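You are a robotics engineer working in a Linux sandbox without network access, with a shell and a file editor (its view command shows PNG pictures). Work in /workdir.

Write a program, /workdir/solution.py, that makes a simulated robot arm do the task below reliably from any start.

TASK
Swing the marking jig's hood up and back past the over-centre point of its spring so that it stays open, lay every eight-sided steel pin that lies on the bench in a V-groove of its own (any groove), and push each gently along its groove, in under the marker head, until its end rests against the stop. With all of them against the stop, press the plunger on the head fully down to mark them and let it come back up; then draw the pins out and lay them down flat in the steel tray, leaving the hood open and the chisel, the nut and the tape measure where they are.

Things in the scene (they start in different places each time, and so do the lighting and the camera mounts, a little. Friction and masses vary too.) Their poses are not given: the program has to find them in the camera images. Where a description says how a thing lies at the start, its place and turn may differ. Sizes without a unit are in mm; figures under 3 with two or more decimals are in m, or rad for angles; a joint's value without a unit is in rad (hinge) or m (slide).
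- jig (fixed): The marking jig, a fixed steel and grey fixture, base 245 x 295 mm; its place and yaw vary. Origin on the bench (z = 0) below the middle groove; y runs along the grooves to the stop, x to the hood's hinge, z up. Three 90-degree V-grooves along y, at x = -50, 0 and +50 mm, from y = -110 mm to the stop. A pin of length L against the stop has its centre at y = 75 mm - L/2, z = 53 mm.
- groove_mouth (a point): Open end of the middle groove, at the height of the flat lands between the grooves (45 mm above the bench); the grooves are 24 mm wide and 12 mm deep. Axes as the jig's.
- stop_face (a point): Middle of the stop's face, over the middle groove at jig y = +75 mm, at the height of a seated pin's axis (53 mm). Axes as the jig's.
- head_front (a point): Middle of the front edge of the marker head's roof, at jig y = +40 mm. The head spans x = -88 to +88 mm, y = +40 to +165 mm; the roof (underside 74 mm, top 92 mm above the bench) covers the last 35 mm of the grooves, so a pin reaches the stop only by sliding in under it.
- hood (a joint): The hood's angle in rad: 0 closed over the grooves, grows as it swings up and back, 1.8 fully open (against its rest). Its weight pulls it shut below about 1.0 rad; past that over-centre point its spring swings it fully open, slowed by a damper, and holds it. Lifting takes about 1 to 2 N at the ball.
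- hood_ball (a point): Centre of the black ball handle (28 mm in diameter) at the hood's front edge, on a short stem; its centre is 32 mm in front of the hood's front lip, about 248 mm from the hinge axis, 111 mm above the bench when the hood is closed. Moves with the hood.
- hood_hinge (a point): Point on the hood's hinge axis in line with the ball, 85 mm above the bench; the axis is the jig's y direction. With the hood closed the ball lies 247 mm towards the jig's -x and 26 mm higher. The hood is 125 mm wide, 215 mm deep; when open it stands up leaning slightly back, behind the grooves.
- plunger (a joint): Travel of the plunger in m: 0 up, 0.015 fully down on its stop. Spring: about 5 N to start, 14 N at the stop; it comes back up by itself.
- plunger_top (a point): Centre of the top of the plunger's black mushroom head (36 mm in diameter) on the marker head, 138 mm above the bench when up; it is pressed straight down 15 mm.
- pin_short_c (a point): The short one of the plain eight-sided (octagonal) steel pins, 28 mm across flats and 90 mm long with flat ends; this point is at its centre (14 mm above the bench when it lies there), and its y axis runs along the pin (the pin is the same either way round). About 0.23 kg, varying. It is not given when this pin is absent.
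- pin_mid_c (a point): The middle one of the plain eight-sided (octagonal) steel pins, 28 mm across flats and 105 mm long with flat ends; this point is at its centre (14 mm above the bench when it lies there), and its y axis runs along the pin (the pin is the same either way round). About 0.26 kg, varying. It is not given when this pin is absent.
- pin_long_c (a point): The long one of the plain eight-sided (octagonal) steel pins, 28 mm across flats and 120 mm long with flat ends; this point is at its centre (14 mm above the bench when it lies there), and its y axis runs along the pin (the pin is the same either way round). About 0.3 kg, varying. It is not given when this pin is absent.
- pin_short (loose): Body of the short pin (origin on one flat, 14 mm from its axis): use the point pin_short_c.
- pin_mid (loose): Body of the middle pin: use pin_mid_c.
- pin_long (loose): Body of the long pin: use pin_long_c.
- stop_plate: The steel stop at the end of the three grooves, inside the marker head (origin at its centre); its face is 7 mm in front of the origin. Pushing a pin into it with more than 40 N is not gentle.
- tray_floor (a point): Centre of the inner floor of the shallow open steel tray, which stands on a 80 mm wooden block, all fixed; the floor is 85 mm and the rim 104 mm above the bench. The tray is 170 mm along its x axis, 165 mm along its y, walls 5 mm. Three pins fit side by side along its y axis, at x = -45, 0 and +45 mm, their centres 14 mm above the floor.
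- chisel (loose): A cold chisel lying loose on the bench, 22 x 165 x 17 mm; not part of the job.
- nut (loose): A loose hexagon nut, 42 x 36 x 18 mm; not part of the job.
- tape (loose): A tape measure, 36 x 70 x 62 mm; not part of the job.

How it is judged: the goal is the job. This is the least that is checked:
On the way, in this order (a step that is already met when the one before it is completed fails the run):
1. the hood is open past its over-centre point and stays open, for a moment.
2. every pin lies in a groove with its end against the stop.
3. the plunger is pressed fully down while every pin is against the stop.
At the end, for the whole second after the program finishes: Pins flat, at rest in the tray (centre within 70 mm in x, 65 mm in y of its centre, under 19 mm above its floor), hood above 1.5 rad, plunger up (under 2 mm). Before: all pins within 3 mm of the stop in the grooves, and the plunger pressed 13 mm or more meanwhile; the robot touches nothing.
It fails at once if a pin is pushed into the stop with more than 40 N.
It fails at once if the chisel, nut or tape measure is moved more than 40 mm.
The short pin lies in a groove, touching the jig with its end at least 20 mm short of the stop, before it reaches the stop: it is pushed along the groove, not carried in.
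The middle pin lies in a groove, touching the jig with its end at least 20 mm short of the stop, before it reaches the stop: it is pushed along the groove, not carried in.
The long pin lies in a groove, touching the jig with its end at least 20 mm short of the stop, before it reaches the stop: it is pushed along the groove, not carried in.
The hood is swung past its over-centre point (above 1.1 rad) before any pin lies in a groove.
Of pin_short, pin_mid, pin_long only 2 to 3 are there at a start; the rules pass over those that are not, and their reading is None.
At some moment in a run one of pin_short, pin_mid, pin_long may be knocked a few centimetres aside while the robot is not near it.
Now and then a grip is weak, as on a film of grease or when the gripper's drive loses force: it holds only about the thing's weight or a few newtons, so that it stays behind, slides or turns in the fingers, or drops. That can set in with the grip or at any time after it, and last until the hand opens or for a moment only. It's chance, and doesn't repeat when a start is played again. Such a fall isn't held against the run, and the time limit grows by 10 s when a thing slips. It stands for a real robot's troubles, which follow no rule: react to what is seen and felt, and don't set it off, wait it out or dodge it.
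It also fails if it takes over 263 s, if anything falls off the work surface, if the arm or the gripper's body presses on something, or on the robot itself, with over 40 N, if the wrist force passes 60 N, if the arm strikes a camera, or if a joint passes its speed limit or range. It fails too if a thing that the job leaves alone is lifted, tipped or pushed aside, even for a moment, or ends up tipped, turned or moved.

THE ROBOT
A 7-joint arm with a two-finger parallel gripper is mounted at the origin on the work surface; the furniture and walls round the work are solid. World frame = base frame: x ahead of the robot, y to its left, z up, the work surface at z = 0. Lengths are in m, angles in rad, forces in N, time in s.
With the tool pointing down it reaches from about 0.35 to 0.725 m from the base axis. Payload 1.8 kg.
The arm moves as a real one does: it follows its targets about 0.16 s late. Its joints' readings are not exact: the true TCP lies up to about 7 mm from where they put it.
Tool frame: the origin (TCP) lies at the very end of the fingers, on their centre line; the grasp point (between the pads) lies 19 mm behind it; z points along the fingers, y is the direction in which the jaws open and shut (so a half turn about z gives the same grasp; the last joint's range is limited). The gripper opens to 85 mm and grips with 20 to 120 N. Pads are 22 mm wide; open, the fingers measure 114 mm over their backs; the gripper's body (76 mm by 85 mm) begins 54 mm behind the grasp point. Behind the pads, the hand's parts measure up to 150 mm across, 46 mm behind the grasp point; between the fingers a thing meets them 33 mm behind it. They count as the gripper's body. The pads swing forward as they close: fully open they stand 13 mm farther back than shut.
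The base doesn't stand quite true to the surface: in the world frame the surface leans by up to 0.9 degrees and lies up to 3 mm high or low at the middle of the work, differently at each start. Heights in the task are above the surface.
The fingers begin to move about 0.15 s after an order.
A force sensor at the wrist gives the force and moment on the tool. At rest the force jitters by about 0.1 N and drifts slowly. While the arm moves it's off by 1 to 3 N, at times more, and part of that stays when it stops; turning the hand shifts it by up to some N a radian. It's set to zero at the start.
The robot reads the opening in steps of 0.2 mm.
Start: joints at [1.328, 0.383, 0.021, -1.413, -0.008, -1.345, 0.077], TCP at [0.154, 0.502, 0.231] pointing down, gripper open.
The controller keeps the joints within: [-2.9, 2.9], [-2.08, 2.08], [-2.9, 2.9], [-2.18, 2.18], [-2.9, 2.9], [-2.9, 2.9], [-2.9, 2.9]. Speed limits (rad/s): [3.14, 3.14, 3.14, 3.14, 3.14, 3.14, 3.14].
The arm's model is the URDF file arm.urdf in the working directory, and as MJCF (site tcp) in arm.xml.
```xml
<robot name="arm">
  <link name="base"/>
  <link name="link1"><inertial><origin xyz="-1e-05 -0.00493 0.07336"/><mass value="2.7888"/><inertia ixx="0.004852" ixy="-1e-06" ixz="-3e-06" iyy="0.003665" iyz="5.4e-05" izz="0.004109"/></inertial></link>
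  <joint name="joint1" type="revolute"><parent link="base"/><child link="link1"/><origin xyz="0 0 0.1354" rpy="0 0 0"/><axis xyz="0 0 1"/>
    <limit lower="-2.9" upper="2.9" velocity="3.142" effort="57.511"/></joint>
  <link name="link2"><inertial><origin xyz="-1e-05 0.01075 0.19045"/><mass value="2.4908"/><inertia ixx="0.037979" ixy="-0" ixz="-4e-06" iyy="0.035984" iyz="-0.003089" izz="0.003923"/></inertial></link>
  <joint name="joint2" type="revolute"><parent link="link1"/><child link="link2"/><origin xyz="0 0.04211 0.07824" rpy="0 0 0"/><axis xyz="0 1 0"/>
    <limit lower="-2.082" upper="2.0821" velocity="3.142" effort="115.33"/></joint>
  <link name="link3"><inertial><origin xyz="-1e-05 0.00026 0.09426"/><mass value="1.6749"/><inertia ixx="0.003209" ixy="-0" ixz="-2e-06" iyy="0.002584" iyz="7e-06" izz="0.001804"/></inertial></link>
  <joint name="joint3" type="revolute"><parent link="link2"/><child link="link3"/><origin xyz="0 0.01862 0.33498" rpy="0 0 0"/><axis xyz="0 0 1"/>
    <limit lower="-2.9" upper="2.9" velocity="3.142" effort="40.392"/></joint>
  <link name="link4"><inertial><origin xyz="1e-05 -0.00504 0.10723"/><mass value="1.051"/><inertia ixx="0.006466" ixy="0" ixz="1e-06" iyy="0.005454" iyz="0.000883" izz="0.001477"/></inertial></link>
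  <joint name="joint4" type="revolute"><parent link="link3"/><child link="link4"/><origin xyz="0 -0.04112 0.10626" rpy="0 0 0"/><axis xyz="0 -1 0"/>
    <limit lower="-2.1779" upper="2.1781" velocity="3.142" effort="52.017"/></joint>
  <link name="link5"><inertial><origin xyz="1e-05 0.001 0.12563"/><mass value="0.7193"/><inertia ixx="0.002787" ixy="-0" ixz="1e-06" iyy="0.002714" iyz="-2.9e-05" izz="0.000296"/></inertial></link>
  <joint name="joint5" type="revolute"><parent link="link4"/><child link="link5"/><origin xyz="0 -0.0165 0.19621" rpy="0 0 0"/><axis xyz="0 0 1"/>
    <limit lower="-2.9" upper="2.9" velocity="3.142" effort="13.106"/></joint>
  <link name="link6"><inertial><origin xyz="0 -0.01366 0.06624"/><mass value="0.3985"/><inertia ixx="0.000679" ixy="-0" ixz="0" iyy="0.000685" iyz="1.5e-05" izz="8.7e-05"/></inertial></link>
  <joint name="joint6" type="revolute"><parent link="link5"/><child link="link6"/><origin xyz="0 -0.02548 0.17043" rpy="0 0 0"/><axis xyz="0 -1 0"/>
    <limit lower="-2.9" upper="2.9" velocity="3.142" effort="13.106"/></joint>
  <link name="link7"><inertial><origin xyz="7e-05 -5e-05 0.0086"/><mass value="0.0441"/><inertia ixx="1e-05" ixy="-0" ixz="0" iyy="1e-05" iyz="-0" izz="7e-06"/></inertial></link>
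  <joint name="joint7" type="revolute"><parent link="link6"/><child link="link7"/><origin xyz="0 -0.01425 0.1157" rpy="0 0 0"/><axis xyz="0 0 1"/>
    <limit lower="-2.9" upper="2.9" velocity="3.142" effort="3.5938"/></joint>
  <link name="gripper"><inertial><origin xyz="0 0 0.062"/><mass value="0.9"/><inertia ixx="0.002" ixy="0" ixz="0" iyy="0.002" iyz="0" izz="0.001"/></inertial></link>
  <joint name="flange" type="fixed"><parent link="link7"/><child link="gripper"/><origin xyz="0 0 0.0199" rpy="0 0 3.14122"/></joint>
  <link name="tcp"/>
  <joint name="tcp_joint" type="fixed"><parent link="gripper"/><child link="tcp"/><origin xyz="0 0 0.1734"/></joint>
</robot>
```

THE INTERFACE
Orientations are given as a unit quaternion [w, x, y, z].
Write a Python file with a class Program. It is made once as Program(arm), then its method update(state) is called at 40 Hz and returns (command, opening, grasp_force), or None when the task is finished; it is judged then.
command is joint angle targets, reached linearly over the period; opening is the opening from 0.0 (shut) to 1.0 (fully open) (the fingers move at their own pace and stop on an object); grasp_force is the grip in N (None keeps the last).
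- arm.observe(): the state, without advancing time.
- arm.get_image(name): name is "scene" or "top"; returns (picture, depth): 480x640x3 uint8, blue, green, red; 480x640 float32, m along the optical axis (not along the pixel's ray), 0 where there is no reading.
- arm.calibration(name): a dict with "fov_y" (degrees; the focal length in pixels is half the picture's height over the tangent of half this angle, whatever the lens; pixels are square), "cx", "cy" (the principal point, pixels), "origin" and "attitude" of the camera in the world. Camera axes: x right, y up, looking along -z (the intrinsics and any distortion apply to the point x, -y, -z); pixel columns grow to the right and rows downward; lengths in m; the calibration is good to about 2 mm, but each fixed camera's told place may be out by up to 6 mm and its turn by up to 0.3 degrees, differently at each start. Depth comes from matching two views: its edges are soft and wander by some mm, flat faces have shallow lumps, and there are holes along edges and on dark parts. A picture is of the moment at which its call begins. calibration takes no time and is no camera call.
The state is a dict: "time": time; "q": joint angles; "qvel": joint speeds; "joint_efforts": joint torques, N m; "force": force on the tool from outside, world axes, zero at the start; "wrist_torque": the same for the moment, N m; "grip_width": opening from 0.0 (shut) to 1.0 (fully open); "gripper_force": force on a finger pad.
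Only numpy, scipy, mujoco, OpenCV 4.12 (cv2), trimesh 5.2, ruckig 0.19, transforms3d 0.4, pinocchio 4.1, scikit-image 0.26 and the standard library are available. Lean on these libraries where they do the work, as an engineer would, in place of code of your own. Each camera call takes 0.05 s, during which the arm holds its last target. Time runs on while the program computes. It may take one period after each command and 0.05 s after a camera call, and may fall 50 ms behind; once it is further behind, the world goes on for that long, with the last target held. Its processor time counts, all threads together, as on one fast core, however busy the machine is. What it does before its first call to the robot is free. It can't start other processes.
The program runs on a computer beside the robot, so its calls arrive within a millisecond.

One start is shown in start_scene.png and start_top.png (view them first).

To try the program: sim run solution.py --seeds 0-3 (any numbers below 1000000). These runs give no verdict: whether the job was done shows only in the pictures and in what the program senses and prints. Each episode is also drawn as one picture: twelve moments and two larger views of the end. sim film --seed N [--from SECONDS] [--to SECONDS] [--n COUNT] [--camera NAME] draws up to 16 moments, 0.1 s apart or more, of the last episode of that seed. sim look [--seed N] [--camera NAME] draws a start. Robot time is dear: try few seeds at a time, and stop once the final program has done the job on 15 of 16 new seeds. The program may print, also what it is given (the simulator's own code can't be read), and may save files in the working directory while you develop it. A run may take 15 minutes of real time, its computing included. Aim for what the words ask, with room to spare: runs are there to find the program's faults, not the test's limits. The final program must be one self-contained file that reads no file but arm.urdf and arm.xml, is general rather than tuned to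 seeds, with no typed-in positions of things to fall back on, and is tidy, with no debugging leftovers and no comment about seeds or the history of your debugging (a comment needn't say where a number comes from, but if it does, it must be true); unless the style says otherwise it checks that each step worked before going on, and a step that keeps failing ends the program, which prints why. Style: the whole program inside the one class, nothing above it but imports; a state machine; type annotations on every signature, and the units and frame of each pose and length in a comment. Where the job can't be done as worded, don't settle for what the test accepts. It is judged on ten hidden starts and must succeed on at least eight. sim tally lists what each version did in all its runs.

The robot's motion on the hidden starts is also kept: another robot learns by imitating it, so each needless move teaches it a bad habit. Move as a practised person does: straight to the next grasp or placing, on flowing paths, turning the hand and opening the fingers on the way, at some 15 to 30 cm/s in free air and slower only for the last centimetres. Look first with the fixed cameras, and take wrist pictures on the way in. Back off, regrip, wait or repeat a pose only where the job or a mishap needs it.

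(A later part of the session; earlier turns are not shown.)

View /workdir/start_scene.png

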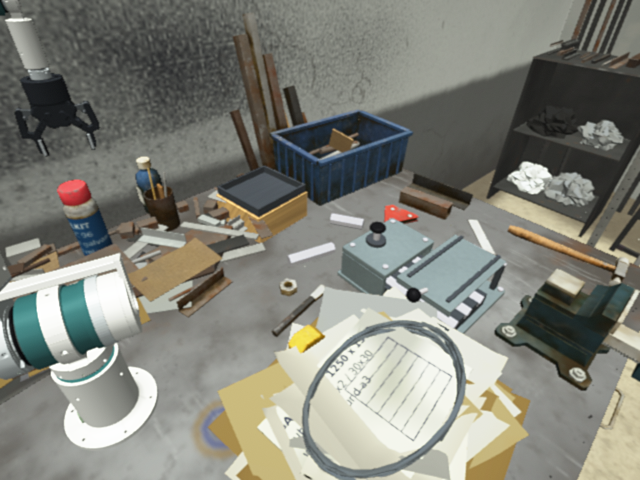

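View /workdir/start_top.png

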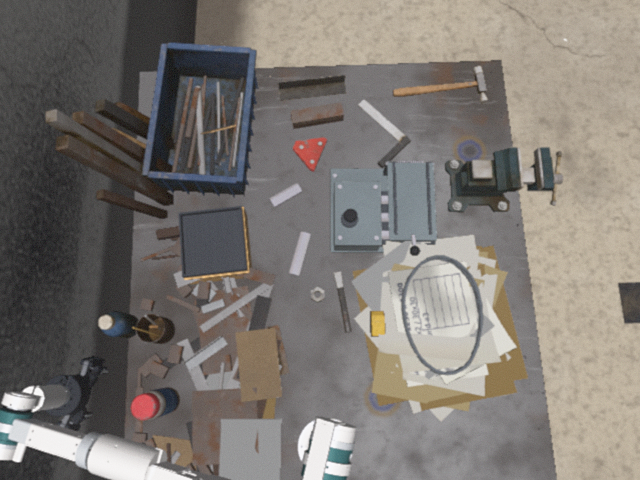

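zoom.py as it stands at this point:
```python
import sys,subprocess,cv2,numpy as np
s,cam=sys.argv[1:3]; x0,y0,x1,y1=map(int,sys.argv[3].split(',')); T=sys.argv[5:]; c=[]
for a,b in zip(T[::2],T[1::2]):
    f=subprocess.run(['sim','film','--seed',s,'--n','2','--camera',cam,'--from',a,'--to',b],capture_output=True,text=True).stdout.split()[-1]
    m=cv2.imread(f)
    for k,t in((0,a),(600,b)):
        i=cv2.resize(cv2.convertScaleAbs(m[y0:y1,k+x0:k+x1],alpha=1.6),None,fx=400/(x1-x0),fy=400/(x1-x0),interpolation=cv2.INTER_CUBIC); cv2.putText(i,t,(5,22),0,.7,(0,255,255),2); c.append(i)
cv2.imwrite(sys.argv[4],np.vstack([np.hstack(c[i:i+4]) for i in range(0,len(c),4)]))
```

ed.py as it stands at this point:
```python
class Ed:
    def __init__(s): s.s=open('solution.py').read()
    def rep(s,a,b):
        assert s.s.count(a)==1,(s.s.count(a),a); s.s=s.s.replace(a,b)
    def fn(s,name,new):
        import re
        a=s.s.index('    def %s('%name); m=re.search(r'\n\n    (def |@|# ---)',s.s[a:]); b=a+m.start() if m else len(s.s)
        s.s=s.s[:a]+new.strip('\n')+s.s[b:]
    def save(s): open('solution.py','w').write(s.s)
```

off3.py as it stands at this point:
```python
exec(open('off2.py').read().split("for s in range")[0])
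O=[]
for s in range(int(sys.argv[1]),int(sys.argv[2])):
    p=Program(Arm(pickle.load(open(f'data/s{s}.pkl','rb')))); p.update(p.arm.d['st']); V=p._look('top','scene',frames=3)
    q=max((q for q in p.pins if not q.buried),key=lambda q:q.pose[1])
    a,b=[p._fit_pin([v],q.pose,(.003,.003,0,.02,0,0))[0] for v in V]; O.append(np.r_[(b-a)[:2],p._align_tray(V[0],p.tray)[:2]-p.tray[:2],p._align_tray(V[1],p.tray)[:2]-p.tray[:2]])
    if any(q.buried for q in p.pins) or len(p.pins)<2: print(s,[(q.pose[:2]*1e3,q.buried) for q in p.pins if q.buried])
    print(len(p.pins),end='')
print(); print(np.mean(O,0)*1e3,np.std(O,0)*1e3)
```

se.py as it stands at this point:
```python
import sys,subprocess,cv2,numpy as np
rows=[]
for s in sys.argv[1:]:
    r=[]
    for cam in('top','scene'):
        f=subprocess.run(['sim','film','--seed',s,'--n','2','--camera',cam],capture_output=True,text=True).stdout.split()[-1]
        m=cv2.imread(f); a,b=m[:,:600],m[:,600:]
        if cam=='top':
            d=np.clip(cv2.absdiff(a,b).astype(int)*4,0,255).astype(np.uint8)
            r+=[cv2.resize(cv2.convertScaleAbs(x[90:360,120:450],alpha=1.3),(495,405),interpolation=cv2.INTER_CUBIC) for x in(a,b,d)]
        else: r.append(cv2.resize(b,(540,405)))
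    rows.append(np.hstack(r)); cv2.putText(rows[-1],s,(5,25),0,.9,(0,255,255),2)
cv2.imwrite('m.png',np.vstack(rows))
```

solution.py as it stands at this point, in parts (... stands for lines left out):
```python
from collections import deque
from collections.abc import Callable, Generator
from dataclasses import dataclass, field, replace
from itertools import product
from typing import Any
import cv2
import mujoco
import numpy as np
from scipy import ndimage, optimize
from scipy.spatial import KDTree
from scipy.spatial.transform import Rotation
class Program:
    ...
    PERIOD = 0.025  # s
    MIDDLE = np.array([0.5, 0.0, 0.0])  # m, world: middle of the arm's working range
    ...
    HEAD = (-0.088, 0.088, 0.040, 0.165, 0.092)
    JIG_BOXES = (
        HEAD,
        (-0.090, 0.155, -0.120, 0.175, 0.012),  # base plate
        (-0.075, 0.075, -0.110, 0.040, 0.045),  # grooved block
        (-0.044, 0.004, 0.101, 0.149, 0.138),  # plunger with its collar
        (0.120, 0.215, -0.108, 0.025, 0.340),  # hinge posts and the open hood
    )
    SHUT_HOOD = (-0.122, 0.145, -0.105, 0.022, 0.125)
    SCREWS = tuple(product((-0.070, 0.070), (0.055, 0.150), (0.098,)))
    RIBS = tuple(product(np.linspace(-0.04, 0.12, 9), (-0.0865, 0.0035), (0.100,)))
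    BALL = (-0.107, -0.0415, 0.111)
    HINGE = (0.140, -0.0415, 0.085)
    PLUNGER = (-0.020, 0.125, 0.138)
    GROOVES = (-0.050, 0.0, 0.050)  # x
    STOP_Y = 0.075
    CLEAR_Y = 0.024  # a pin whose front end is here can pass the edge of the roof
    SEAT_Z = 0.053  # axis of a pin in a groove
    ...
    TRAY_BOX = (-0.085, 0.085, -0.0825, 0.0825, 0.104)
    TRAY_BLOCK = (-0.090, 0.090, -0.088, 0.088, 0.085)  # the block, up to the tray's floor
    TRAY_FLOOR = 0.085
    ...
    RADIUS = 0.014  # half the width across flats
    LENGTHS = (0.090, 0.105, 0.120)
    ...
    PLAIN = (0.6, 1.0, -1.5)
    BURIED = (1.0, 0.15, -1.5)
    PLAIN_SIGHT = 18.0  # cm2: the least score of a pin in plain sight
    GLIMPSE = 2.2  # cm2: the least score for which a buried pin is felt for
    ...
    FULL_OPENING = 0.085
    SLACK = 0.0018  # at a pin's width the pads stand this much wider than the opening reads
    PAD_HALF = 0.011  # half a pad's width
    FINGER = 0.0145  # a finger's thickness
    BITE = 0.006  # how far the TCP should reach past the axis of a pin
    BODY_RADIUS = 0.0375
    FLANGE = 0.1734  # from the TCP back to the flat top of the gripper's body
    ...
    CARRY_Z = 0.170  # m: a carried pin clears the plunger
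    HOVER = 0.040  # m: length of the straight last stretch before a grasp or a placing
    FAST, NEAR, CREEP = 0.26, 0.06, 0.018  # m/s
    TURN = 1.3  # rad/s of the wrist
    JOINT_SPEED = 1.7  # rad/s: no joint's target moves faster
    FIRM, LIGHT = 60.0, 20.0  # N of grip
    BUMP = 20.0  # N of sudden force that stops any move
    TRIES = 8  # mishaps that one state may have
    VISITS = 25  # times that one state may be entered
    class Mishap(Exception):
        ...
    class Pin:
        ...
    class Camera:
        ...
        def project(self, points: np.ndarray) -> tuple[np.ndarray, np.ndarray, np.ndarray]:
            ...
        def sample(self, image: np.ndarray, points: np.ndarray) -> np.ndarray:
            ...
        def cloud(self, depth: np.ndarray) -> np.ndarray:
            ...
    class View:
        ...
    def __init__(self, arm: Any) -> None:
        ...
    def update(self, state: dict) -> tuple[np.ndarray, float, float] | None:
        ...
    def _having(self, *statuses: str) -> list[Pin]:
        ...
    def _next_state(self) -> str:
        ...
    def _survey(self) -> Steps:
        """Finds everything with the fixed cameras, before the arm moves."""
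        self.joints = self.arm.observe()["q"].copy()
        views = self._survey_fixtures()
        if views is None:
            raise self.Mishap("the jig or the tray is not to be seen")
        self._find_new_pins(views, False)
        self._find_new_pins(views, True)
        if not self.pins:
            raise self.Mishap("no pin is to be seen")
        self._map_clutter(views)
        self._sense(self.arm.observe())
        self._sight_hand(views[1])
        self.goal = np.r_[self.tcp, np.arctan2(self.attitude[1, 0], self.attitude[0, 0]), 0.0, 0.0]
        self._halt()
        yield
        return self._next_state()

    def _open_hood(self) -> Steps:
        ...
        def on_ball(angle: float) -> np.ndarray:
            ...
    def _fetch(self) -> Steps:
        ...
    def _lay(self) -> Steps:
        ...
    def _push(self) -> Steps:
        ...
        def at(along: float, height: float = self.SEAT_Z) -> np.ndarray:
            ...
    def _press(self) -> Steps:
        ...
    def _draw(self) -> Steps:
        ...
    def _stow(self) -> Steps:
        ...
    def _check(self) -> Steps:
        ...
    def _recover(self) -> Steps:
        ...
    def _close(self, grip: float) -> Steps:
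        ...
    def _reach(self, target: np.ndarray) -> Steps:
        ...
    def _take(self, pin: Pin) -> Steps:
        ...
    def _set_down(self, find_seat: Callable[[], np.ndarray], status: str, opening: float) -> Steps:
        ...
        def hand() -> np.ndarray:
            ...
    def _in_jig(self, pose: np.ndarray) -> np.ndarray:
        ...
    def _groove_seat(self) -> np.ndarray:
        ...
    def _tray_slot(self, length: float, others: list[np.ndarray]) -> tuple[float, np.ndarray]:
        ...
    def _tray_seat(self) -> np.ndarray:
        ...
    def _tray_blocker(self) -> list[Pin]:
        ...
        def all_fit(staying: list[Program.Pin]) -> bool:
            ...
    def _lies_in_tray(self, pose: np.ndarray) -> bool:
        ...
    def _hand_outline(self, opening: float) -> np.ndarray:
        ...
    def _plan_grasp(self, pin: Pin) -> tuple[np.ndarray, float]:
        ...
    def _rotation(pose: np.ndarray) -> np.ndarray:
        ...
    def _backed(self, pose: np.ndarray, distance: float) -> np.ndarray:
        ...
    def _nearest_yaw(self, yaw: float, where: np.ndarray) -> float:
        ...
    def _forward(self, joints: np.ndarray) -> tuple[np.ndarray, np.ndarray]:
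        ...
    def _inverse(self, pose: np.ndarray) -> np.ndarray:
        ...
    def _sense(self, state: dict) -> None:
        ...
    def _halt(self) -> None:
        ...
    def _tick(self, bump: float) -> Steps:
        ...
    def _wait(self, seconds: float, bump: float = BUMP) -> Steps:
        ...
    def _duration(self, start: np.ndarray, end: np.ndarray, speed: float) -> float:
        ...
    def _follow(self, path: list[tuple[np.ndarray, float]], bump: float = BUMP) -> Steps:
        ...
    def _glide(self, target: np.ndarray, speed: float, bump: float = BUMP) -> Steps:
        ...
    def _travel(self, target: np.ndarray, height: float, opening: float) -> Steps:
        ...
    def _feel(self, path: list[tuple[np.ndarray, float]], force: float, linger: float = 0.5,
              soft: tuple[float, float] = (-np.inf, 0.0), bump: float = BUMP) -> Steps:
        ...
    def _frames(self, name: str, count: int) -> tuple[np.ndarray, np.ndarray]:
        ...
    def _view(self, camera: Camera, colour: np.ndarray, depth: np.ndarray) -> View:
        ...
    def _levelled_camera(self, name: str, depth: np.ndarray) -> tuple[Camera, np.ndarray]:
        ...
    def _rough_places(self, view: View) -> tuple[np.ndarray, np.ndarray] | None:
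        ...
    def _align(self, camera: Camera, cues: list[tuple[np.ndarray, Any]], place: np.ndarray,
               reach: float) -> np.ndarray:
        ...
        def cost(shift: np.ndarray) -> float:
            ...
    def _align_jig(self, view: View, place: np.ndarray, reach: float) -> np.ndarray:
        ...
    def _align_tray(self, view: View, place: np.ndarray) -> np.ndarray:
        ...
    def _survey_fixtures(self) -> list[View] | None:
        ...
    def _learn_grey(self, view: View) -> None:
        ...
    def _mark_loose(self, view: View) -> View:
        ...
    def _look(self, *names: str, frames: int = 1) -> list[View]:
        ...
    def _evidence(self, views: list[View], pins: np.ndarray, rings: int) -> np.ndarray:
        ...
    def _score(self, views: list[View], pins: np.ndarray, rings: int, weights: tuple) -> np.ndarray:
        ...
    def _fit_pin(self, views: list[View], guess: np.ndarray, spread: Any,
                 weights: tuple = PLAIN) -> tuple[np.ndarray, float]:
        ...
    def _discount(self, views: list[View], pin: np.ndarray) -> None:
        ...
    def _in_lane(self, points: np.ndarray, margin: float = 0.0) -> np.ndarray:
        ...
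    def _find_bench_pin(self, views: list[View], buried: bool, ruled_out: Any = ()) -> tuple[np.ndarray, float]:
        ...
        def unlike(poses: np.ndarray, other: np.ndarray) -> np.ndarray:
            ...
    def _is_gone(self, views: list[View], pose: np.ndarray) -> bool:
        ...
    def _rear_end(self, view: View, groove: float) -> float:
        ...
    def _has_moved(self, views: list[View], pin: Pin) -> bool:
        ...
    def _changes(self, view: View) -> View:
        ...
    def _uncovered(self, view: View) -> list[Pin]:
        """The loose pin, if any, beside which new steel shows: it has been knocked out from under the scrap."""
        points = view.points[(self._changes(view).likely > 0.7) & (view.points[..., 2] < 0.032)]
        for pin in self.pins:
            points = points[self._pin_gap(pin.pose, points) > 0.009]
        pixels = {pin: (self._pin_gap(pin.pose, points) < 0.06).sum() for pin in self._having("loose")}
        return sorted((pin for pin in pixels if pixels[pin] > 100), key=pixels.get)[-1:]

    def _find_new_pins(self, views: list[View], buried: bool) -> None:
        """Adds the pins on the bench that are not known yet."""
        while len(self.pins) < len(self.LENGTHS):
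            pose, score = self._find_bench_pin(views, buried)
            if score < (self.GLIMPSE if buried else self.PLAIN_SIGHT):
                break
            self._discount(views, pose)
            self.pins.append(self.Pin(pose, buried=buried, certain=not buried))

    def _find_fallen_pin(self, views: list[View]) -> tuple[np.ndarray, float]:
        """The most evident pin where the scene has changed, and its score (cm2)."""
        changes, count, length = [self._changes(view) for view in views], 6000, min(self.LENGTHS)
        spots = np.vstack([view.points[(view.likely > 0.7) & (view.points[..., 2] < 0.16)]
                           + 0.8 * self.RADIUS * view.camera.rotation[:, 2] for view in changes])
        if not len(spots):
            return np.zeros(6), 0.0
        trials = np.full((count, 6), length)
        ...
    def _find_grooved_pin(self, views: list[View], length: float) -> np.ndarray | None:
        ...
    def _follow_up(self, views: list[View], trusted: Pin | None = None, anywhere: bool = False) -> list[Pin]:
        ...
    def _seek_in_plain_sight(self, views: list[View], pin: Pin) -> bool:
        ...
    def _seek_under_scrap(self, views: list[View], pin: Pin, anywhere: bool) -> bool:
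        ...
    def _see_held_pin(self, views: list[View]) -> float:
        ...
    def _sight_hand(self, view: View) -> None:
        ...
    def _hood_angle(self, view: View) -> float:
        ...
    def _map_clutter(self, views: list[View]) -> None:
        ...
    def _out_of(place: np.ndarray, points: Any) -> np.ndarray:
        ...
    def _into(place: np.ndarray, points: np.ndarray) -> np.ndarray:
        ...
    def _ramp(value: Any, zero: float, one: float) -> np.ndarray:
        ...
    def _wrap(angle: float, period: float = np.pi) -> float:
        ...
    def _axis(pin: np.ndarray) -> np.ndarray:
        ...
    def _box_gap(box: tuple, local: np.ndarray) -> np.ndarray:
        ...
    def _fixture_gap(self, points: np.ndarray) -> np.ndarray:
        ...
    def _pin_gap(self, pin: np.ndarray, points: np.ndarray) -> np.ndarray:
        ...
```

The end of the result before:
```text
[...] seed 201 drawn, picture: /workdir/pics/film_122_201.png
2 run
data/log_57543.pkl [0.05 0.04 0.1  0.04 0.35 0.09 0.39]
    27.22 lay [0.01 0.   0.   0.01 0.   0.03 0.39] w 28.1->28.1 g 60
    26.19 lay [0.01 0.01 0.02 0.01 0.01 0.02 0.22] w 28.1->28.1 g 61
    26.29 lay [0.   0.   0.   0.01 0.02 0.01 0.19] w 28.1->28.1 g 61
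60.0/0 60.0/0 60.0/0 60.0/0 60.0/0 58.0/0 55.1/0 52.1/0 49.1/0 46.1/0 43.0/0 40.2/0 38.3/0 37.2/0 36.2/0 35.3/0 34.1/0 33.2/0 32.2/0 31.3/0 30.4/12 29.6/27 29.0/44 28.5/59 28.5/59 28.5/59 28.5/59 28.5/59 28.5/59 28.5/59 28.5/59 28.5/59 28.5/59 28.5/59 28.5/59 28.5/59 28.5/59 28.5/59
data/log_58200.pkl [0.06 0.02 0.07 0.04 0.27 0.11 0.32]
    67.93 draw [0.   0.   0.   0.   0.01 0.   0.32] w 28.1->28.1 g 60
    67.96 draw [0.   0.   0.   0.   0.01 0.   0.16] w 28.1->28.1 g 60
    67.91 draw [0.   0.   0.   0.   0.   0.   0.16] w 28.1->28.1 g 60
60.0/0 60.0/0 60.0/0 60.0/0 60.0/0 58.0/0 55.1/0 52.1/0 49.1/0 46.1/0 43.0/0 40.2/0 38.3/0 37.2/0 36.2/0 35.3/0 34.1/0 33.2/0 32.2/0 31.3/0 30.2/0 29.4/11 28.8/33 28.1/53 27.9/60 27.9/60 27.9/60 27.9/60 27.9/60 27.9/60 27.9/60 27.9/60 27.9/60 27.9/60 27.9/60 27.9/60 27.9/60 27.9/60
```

```bash
cd /workdir && python zoom.py 201 top 190,210,300,320 m0.png 0 0.1 0.2 0.3 0.5 1 8 52;  python zoom.py 201 scene 180,170,310,280 m1.png 0 0.1 0.2 0.3 0.5 1 8 52; python -c "
import cv2,numpy as np;cv2.imwrite('m.png',np.vstack([cv2.imread('m0.png'),cv2.imread('m1.png')]))
import pickle;l=pickle.load(open('data/looks_57543.pkl','rb'))[0];np.set_printoptions(precision=3,suppress=True);print(l[0][3])"
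```

View /workdir/m.png

```text
[(array([ 0.559,  0.038,  0.014, -0.039,  0.   ,  0.108]), 'loose'), (array([0.41 , 0.189, 0.014, 2.201, 0.   , 0.118]), 'loose'), (array([0.39 , 0.207, 0.014, 2.272, 0.   , 0.108]), 'loose')]
```

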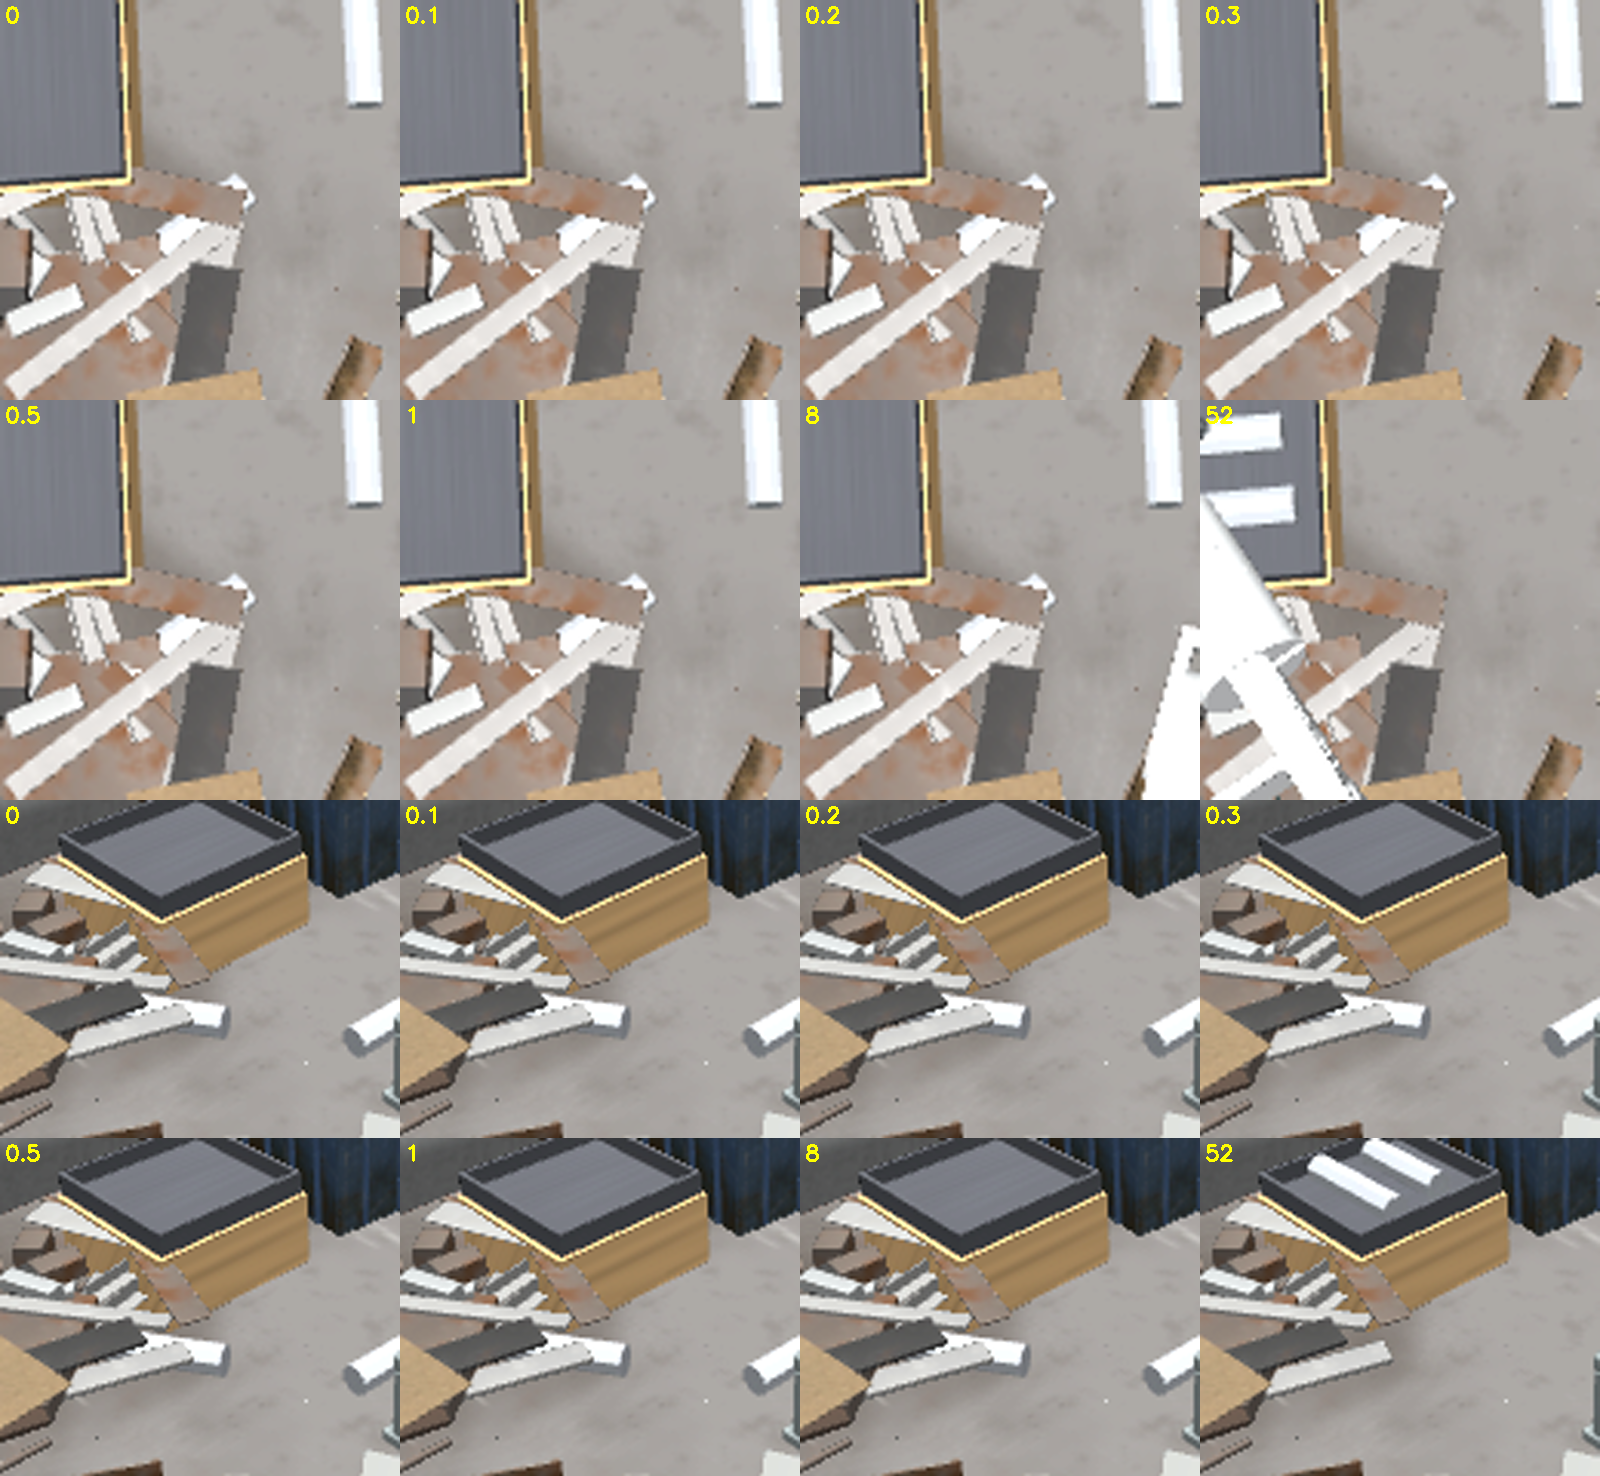

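```bash
cd /workdir && cat > fx.py <<'EOF'
from ed import Ed
e=Ed()
e.fn('_find_new_pins','''
    def _find_new_pins(self, views: list[View], buried: bool) -> None:
        """Adds the pins on the bench that are not known yet; one that runs through a known pin is that pin."""
        for _ in range(len(self.LENGTHS) - len(self.pins)):
            pose, score = self._find_bench_pin(views, buried)
            if score < (self.GLIMPSE if buried else self.PLAIN_SIGHT):
                break
            self._discount(views, pose)
            core = pose[:3] + np.linspace(-0.3, 0.3, 5)[:, None] * pose[5] * self._axis(pose)  # m, bench frame
            if all(self._pin_gap(pin.pose, core).min() > 0.0 for pin in self.pins):
                self.pins.append(self.Pin(pose, buried=buried, certain=not buried))
''')
e.save()
EOF
python fx.py; awk 'length>120' solution.py; export OMP_NUM_THREADS=1; for a in 0 20 40 60; do python off3.py $a $((a+20)) > od$a.log & done; wait; diff <(cat oc0.log oc20.log oc40.log oc60.log) <(cat od0.log od20.log od40.log od60.log) && echo same; sed -n '/def _follow_up/,/def _see_held/p' solution.py; sim run solution.py --seeds 300-303 && python se.py 300 301 302 303
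```

View /workdir/m.png

```text
same
    def _follow_up(self, views: list[View], trusted: Pin | None = None, anywhere: bool = False) -> list[Pin]:
        """Checks that the pins are where they were, seeks those that are not, and returns the ones that moved."""
        resting = self._having("loose", "laid", "seated", "stowed")
        suspects = [pin for pin in resting if pin is not trusted and self._has_moved(views, pin)]
        if self._having("loose") and not suspects and not self._having("lost"):
            suspects = self._uncovered(views[-1])
        moved = {pin: (pin.status, pin.pose) for pin in suspects}
        for pin in resting:
            if pin in moved:
                pin.status = "lost"
            else:
                self._discount(views, pin.pose)
        for pin in self._having("lost") if len(views) > 1 else moved:
            if self._seek_in_plain_sight(views, pin) or len(views) > 1 and self._seek_under_scrap(views, pin, anywhere):
                self._discount(views, pin.pose)
        return [pin for pin, (status, pose) in moved.items() if pin.status != status
                or np.linalg.norm(pin.pose[:3] - pose[:3]) > 0.004 or abs(self._wrap(pin.pose[3] - pose[3])) > 0.08]

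    def _seek_in_plain_sight(self, views: list[View], pin: Pin) -> bool:
        """Looks for a lost pin in the grooves, then wherever the scene has changed, then on the bench."""
        pose = self._find_grooved_pin(views, pin.pose[5])
        if pose is None:
            pose, score = self._find_fallen_pin(views)
            if score < self.PLAIN_SIGHT:
                pose, score = self._find_bench_pin(views, False)
            if score < self.PLAIN_SIGHT:
                return False
        for level in (0.0, self.HEAD[4], self.TRAY_FLOOR):
            if abs(pose[2] - level - self.RADIUS) < 0.0035 and abs(pose[4]) < 0.08:
                pose[2], pose[4] = level + self.RADIUS, 0.0
        pin.status = "stowed" if self.marked and self._lies_in_tray(pose) else "loose"
        x, y, z = self._in_jig(pose)
        groove, heading = min(self.GROOVES, key=lambda groove: abs(groove - x)), self.jig[2] + np.pi / 2
        if (abs(np.array([x - groove, y, z - self.SEAT_Z, self._wrap(pose[3] - heading), pose[4]]))
                < [0.006, 0.11, 0.005, 0.10, 0.10]).all():
            pose, pin.status = np.r_[self._out_of(self.jig, [groove, y, self.SEAT_Z]), heading, 0.0, pose[5]], "laid"
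        pin.pose, pin.buried, pin.certain, pin.measured = pose, False, True, False
        return True

    def _seek_under_scrap(self, views: list[View], pin: Pin, anywhere: bool) -> bool:
        """Looks for glimpses of a lost pin near its last place, or `anywhere`; drops one that never was."""
        pose, score = self._find_bench_pin(views, True, pin.misses)
        found = score >= self.GLIMPSE and (anywhere or np.linalg.norm(pose[:2] - pin.pose[:2]) < 0.12)
        if not pin.certain and len(self.pins) > 2 and (not found or len(pin.misses) > 2):
            self.pins.remove(pin)
            return False
        if found:
            pin.pose, pin.status, pin.buried = pose, "loose", True
        return found

    def _see_held_pin(self, views: list[View]) -> float:
seed 300: ran (53.31 s, 0.33 s of it while the program computed)
  peaks (forces smoothed over 0.04 s; joint_speed as a share of its limit): {'wrist_N': 26.6, 'joint_speed': 0.37}
  printed:
    Done: 2 pins are marked and lie in the tray.
seed 301: ran (53.36 s, 0.36 s of it while the program computed)
  peaks (forces smoothed over 0.04 s; joint_speed as a share of its limit): {'wrist_N': 26.69, 'joint_speed': 0.42}
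  printed:
    Done: 2 pins are marked and lie in the tray.
seed 302: ran (52.62 s, 0.24 s of it while the program computed)
  peaks (forces smoothed over 0.04 s; joint_speed as a share of its limit): {'wrist_N': 25.94, 'joint_speed': 0.25}
  printed:
    Done: 2 pins are marked and lie in the tray.
seed 303: ran (52.56 s, 0.33 s of it while the program computed)
  peaks (forces smoothed over 0.04 s; joint_speed as a share of its limit): {'wrist_N': 26.01, 'joint_speed': 0.41}
  printed:
    Done: 2 pins are marked and lie in the tray.
seed 300 drawn, picture: /workdir/pics/film_126_300.png
seed 301 drawn, picture: /workdir/pics/film_126_301.png
seed 302 drawn, picture: /workdir/pics/film_126_302.png
seed 303 drawn, picture: /workdir/pics/film_126_303.png
4 run
```

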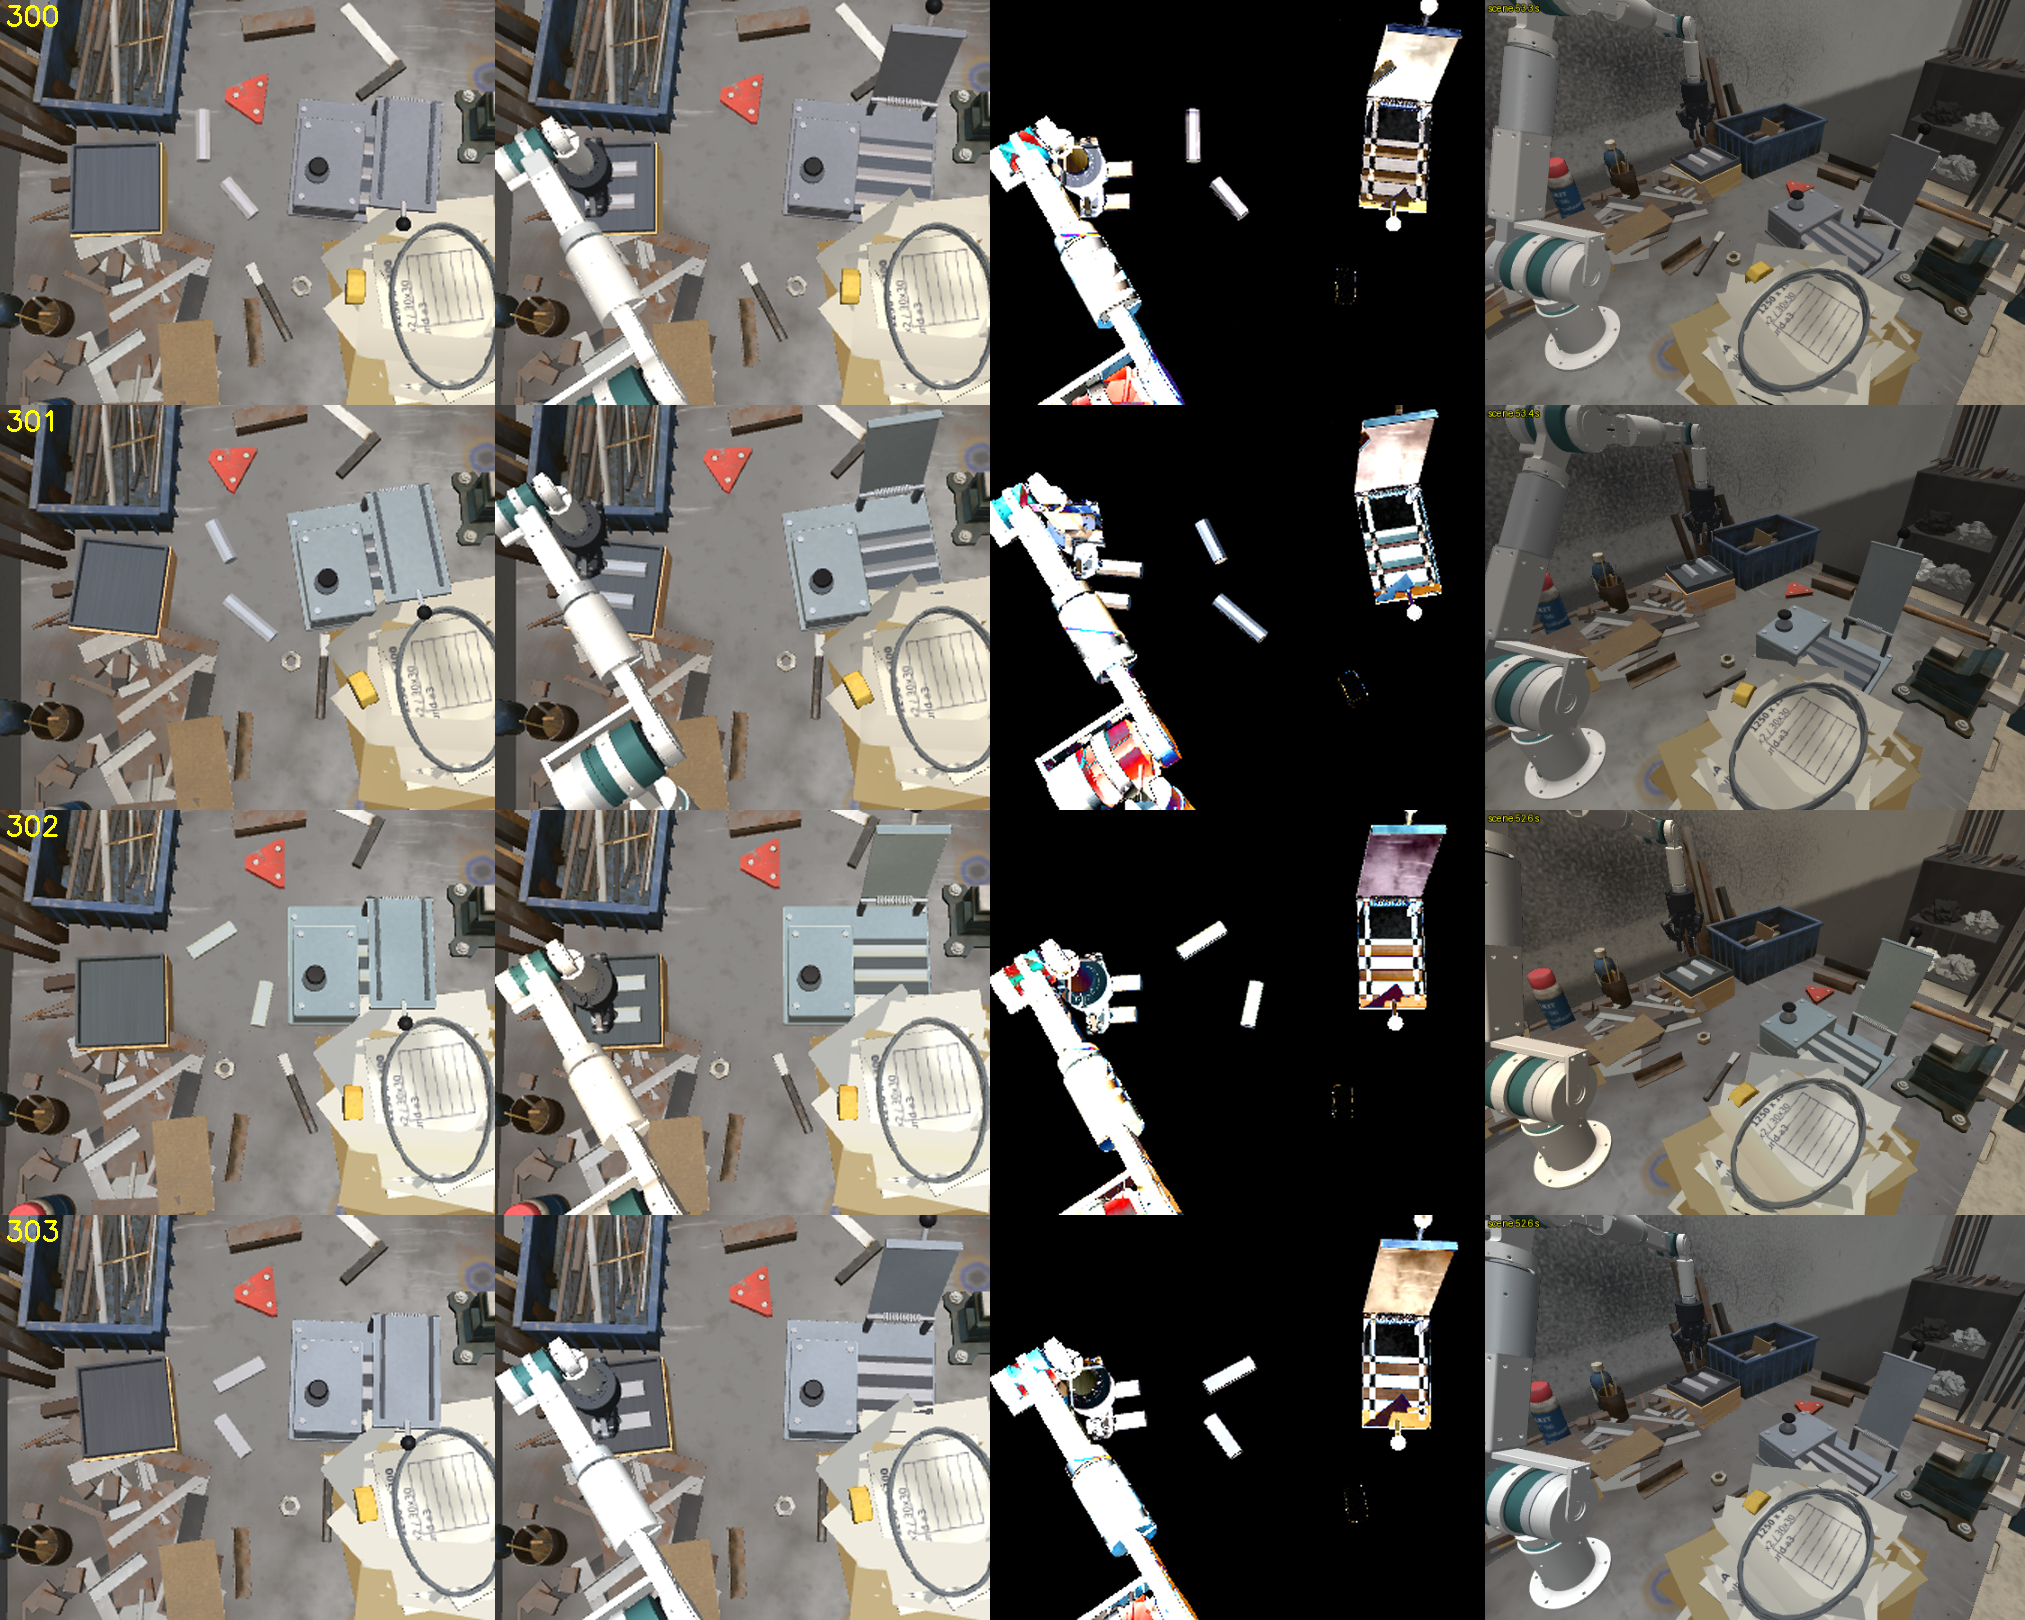

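```bash
cd /workdir && sim run solution.py --seeds 304-307 && python se.py 304 305 306 307
```

View /workdir/m.png

```text
seed 304: ran (76.5 s, 0.25 s of it while the program computed)
  peaks (forces smoothed over 0.04 s; joint_speed as a share of its limit): {'wrist_N': 25.85, 'joint_speed': 0.54}
  printed:
    28.7 s, push: the fingers shut on the pin, not behind it
    Done: 3 pins are marked and lie in the tray.
seed 305: ran (57.86 s, 0.68 s of it while the program computed)
  peaks (forces smoothed over 0.04 s; joint_speed as a share of its limit): {'wrist_N': 26.11, 'joint_speed': 0.24}
  printed:
    24.7 s, lay: the pin slipped out
    Done: 2 pins are marked and lie in the tray.
seed 306: ran (53.93 s, 0.25 s of it while the program computed)
  peaks (forces smoothed over 0.04 s; joint_speed as a share of its limit): {'wrist_N': 26.72, 'joint_speed': 0.42}
  printed:
    Done: 2 pins are marked and lie in the tray.
seed 307: ran (50.63 s, 0.41 s of it while the program computed)
  peaks (forces smoothed over 0.04 s; joint_speed as a share of its limit): {'wrist_N': 24.25, 'joint_speed': 0.43}
  printed:
    29.2 s, push: the fingers shut on the pin, not behind it
    32.4 s, push: the fingers came down on something
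    35.2 s, push: the fingers came down on something
    38.0 s, push: the fingers came down on something
    40.9 s, push: the fingers came down on something
    43.7 s, push: the fingers came down on something
    46.5 s, push: the fingers came down on something
    49.3 s, push: the fingers came down on something
    Giving up: 'push' keeps failing (the fingers came down on something).
seed 304 drawn, picture: /workdir/pics/film_130_304.png
seed 305 drawn, picture: /workdir/pics/film_130_305.png
seed 306 drawn, picture: /workdir/pics/film_130_306.png
seed 307 drawn, picture: /workdir/pics/film_130_307.png
4 run
```

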